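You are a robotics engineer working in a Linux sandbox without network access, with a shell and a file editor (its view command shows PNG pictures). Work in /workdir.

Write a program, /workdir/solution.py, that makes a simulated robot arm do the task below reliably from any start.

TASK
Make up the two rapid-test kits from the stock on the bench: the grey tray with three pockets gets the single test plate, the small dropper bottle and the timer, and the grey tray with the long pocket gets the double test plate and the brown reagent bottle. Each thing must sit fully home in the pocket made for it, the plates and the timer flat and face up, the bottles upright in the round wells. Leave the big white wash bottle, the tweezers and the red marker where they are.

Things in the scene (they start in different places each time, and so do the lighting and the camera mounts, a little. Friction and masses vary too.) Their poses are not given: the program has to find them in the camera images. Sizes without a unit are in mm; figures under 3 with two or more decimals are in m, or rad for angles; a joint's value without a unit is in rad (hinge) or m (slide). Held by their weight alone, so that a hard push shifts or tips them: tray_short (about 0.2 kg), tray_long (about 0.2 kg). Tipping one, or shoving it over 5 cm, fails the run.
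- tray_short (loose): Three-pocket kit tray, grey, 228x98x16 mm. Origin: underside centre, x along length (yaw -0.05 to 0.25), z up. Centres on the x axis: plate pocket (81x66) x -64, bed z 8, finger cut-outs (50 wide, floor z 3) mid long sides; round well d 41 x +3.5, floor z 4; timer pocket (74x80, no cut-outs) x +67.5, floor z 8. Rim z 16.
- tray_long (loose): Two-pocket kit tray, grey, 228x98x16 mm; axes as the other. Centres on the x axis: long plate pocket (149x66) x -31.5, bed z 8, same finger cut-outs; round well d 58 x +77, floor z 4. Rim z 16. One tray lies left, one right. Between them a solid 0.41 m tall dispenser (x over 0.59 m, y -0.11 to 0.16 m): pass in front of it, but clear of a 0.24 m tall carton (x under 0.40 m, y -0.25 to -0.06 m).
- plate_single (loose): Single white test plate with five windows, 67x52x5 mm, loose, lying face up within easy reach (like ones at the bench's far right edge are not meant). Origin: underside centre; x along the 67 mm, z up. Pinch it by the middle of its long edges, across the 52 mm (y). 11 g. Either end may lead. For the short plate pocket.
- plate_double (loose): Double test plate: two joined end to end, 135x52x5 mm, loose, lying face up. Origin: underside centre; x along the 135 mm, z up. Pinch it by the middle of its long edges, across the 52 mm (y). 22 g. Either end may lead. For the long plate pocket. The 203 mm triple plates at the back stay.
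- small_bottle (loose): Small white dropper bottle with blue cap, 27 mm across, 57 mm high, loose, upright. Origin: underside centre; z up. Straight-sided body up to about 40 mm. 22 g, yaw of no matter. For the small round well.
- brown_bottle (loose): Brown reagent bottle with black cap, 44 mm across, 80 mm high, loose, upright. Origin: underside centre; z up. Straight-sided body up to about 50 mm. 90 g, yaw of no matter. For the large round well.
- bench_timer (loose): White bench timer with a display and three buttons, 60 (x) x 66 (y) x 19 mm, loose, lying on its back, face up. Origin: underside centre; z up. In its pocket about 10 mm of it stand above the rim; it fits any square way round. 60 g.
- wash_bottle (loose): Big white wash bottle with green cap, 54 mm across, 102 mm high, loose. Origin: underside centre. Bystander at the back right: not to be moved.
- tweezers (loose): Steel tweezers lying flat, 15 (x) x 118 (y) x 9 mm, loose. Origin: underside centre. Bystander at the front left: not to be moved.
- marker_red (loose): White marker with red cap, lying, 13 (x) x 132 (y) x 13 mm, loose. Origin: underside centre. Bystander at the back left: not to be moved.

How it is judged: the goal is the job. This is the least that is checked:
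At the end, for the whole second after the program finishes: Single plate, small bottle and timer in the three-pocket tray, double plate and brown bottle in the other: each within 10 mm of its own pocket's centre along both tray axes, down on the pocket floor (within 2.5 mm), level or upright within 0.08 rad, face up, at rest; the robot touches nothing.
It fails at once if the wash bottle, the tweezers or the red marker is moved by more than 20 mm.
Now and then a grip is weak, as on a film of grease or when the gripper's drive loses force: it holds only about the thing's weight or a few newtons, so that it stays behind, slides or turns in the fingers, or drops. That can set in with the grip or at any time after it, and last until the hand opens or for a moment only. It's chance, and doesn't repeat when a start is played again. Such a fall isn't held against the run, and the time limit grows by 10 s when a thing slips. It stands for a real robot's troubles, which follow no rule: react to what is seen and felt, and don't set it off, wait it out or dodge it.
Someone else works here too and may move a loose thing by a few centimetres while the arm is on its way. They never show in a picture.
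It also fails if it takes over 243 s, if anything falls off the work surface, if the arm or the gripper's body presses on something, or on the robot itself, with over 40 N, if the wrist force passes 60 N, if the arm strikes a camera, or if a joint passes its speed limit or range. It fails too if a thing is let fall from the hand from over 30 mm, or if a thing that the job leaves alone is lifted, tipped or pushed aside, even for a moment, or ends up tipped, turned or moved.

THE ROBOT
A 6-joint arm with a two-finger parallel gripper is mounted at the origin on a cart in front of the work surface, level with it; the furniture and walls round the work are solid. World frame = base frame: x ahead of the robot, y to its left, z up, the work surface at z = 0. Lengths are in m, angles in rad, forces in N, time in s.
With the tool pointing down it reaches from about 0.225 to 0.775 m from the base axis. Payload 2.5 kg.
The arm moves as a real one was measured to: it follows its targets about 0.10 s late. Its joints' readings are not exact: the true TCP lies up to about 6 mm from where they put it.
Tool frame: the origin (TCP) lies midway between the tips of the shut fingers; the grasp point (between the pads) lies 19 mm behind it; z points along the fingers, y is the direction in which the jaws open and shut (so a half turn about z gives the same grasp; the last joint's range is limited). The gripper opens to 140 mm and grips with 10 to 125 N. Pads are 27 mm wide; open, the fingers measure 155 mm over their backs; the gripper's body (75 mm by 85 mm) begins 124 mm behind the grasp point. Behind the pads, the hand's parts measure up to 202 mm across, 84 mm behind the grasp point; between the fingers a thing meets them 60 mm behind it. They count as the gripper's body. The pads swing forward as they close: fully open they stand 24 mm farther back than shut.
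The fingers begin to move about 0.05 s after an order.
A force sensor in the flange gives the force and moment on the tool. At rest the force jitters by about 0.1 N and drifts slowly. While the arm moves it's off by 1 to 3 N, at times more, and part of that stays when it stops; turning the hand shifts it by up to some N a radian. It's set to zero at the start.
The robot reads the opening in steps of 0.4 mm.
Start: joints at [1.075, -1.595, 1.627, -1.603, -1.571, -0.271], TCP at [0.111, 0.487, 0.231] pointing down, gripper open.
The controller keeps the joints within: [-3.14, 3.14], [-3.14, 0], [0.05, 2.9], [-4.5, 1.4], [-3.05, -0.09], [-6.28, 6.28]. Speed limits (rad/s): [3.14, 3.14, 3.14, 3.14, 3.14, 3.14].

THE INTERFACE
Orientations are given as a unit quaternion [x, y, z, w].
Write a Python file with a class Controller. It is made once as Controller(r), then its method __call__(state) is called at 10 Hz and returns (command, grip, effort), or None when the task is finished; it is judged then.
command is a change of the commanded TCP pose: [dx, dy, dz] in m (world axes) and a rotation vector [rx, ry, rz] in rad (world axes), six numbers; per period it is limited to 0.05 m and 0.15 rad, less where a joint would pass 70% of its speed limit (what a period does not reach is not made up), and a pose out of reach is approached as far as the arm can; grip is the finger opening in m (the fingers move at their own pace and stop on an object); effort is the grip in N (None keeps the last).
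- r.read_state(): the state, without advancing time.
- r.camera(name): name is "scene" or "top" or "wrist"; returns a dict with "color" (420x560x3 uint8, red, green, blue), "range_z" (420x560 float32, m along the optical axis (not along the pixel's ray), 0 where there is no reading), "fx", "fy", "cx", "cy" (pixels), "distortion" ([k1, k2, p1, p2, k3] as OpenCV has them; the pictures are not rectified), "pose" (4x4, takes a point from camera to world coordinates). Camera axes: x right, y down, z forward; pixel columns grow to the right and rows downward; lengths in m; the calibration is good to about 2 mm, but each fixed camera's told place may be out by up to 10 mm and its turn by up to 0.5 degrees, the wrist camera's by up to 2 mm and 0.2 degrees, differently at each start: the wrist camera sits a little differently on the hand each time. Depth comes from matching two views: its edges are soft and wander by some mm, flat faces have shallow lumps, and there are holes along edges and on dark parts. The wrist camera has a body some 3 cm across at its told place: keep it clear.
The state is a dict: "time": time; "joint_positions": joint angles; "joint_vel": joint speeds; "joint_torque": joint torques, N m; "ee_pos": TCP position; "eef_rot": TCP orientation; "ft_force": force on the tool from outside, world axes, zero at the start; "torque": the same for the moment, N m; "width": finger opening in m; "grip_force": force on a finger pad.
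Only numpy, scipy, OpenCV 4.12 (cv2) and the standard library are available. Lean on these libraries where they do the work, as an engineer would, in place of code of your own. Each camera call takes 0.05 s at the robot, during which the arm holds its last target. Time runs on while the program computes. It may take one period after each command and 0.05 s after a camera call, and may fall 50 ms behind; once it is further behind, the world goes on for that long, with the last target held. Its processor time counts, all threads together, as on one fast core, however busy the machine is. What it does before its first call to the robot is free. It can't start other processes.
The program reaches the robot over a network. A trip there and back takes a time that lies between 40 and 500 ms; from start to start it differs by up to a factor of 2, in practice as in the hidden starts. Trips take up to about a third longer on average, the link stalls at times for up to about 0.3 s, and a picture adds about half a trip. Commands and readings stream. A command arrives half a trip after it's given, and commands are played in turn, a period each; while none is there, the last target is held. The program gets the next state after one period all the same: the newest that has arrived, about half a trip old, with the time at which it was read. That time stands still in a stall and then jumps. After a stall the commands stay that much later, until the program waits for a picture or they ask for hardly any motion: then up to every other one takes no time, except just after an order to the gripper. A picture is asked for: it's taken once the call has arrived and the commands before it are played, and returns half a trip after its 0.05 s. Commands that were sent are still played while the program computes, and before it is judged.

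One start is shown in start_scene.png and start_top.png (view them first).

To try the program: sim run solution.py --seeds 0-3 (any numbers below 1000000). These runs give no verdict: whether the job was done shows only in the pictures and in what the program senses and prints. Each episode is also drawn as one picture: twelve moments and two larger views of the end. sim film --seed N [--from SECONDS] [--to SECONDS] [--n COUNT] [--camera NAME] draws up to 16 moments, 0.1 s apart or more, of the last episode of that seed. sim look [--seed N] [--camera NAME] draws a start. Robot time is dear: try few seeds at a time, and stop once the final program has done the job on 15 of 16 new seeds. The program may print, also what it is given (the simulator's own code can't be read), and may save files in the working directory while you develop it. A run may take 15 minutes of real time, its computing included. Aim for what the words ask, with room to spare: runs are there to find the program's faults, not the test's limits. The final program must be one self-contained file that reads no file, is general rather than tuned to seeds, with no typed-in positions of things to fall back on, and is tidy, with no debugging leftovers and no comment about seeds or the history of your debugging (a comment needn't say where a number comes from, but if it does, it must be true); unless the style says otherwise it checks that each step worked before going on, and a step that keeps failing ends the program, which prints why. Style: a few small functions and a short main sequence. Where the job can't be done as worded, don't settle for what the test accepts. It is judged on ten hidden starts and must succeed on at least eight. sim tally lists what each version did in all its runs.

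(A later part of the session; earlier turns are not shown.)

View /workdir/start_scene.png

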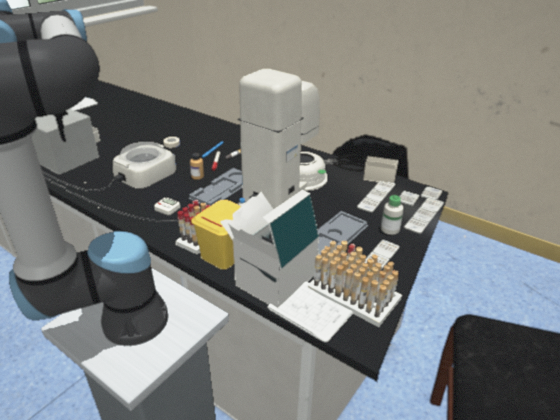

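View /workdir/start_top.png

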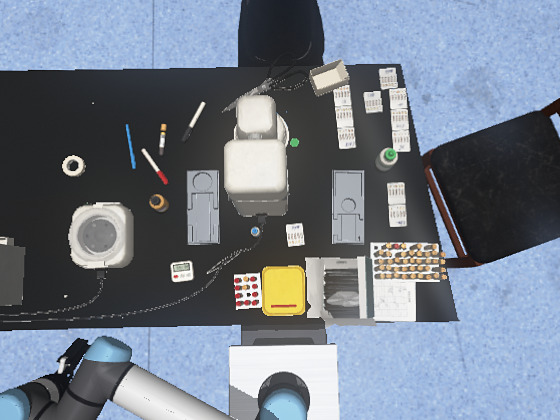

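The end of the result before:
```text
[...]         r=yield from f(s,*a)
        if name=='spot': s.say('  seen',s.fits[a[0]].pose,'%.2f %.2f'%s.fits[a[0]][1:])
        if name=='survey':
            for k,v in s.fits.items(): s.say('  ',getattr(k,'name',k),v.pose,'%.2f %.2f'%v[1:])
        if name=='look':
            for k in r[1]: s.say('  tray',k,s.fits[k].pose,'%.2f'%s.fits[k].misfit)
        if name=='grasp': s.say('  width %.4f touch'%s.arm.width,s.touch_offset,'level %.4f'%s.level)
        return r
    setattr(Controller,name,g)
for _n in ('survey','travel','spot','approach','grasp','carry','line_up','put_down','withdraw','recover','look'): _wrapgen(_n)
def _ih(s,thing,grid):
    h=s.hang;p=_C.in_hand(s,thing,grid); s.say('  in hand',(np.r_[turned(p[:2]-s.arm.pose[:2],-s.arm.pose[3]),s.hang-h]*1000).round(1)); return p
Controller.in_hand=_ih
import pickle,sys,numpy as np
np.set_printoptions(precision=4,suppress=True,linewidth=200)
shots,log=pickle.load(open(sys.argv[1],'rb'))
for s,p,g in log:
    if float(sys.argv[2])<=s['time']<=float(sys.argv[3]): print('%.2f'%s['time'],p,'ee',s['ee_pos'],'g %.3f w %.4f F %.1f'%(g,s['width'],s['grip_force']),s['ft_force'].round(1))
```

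```bash
cd /workdir && sim film --seed 109 --from 70 --to 100 --n 16 --camera wrist; sim film --seed 109 --from 70 --to 100 --n 12 --camera top
```

```text
picture: /workdir/pics/part_8_109.png
picture: /workdir/pics/part_9_109.png
```

View /workdir/pics/part_8_109.png

View /workdir/pics/part_9_109.png

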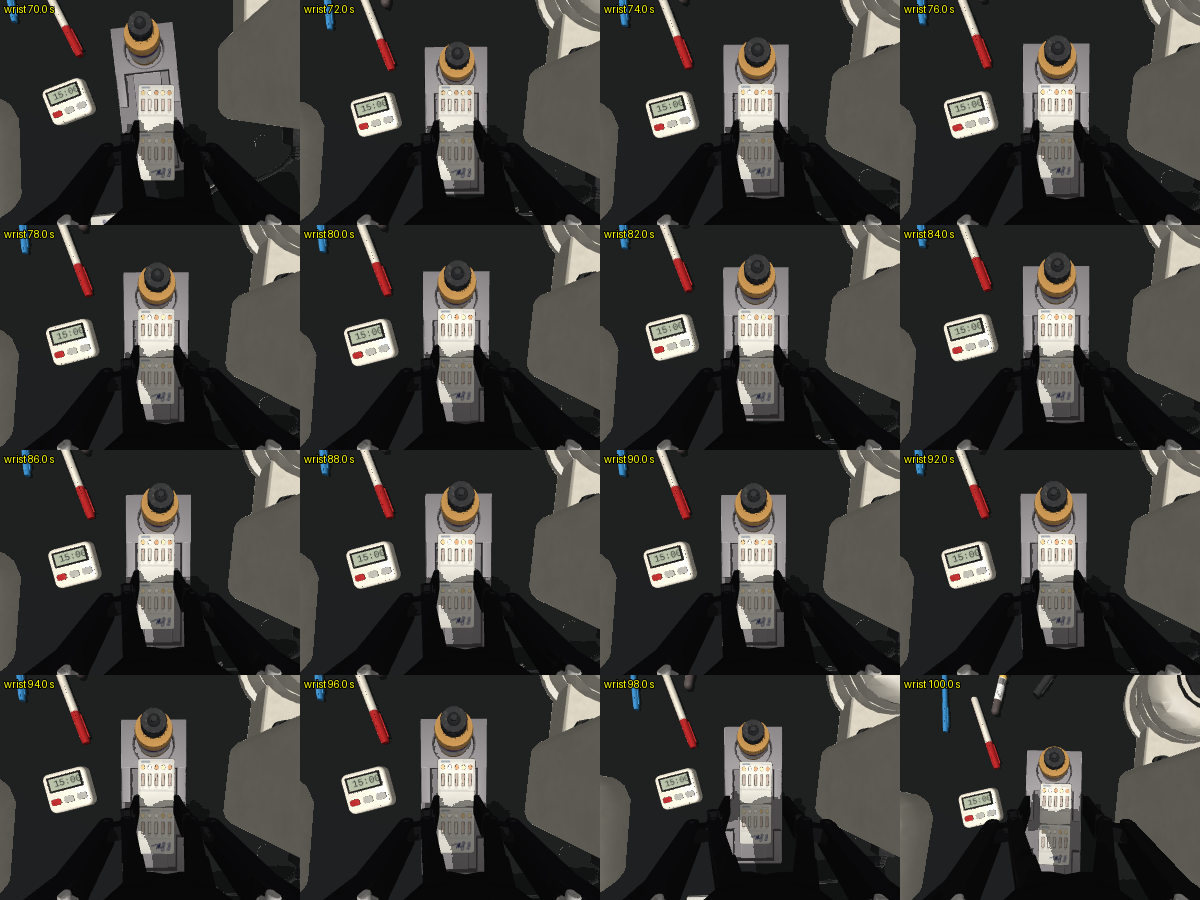

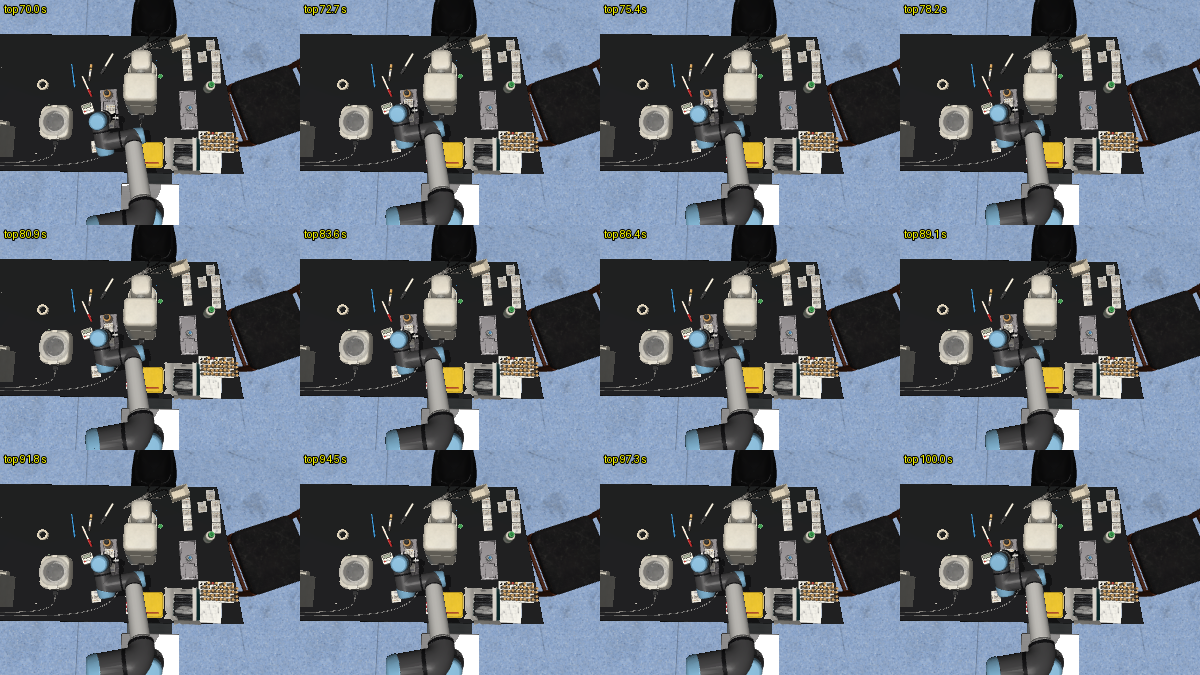

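```bash
cd /workdir && sim film --seed 109 --from 100 --to 104 --n 2 --camera wrist; sim film --seed 109 --from 144 --to 166 --n 6 --camera top;  sim film --seed 109 --from 100 --to 250 --n 16 --camera wrist; sim film --seed 109 --from 8 --to 60 --n 12 --camera wrist
```

```text
picture: /workdir/pics/part_10_109.png
picture: /workdir/pics/part_11_109.png
picture: /workdir/pics/part_12_109.png
picture: /workdir/pics/part_13_109.png
```

View /workdir/pics/part_10_109.png

View /workdir/pics/part_12_109.png

View /workdir/pics/part_13_109.png

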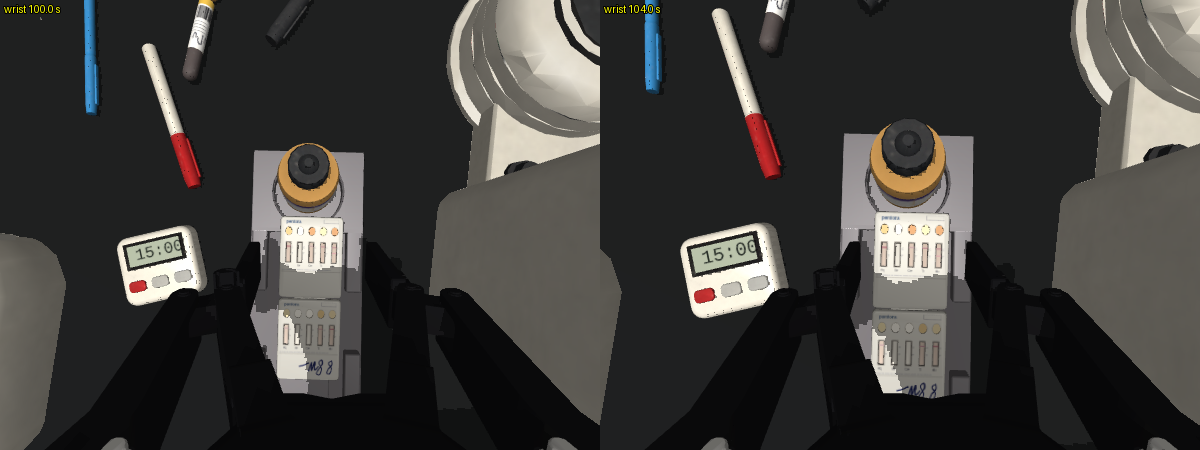

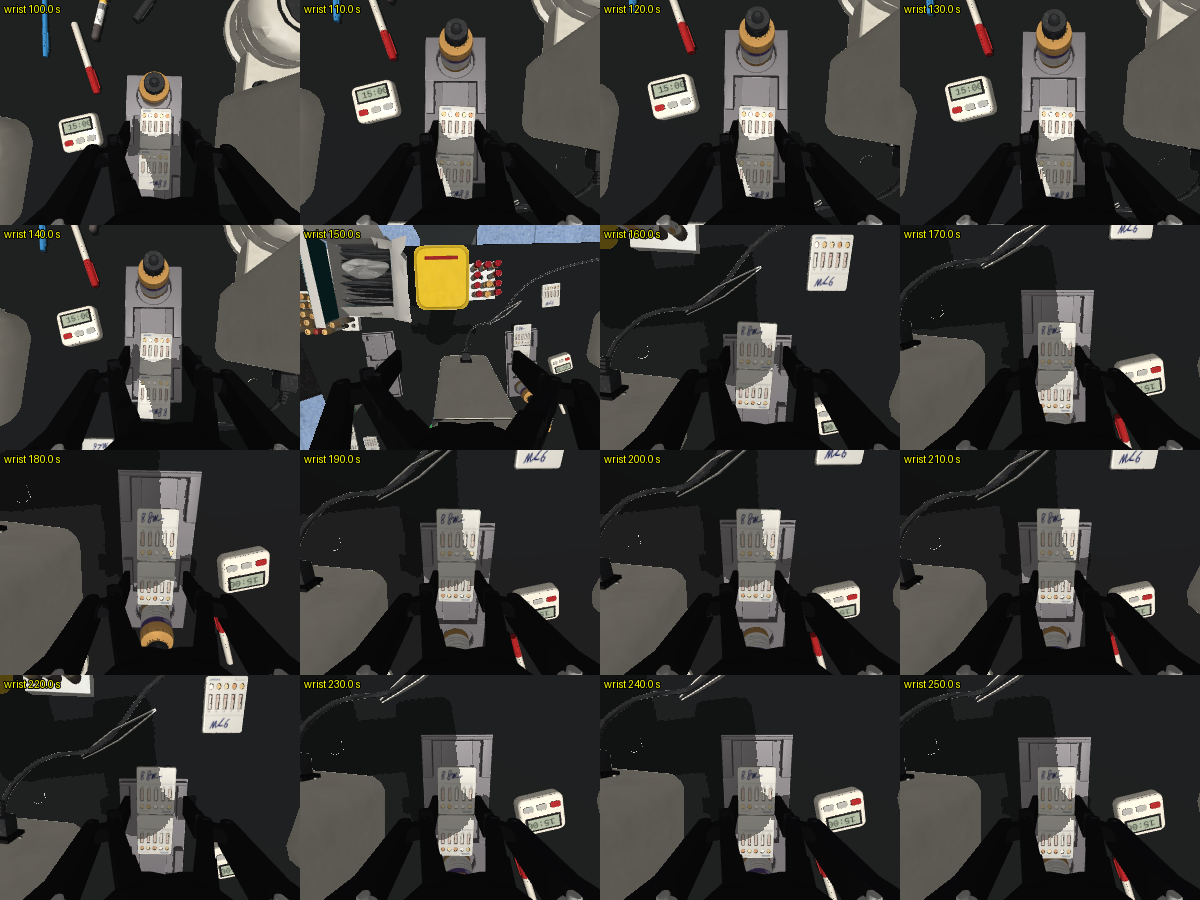

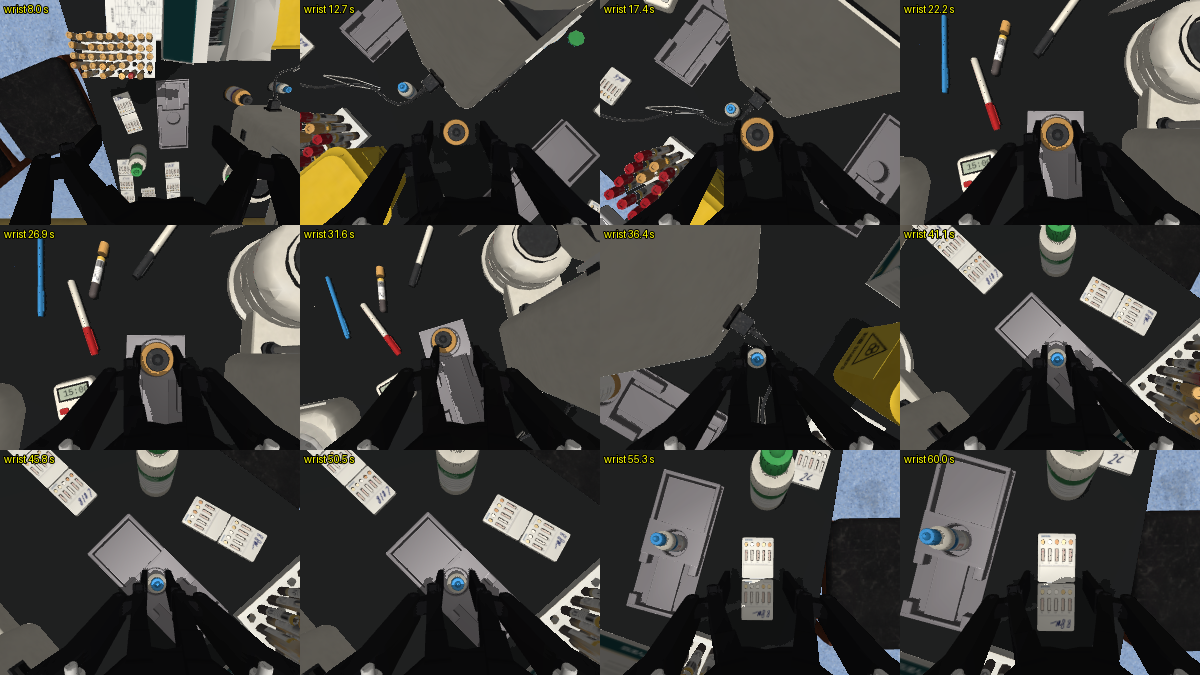

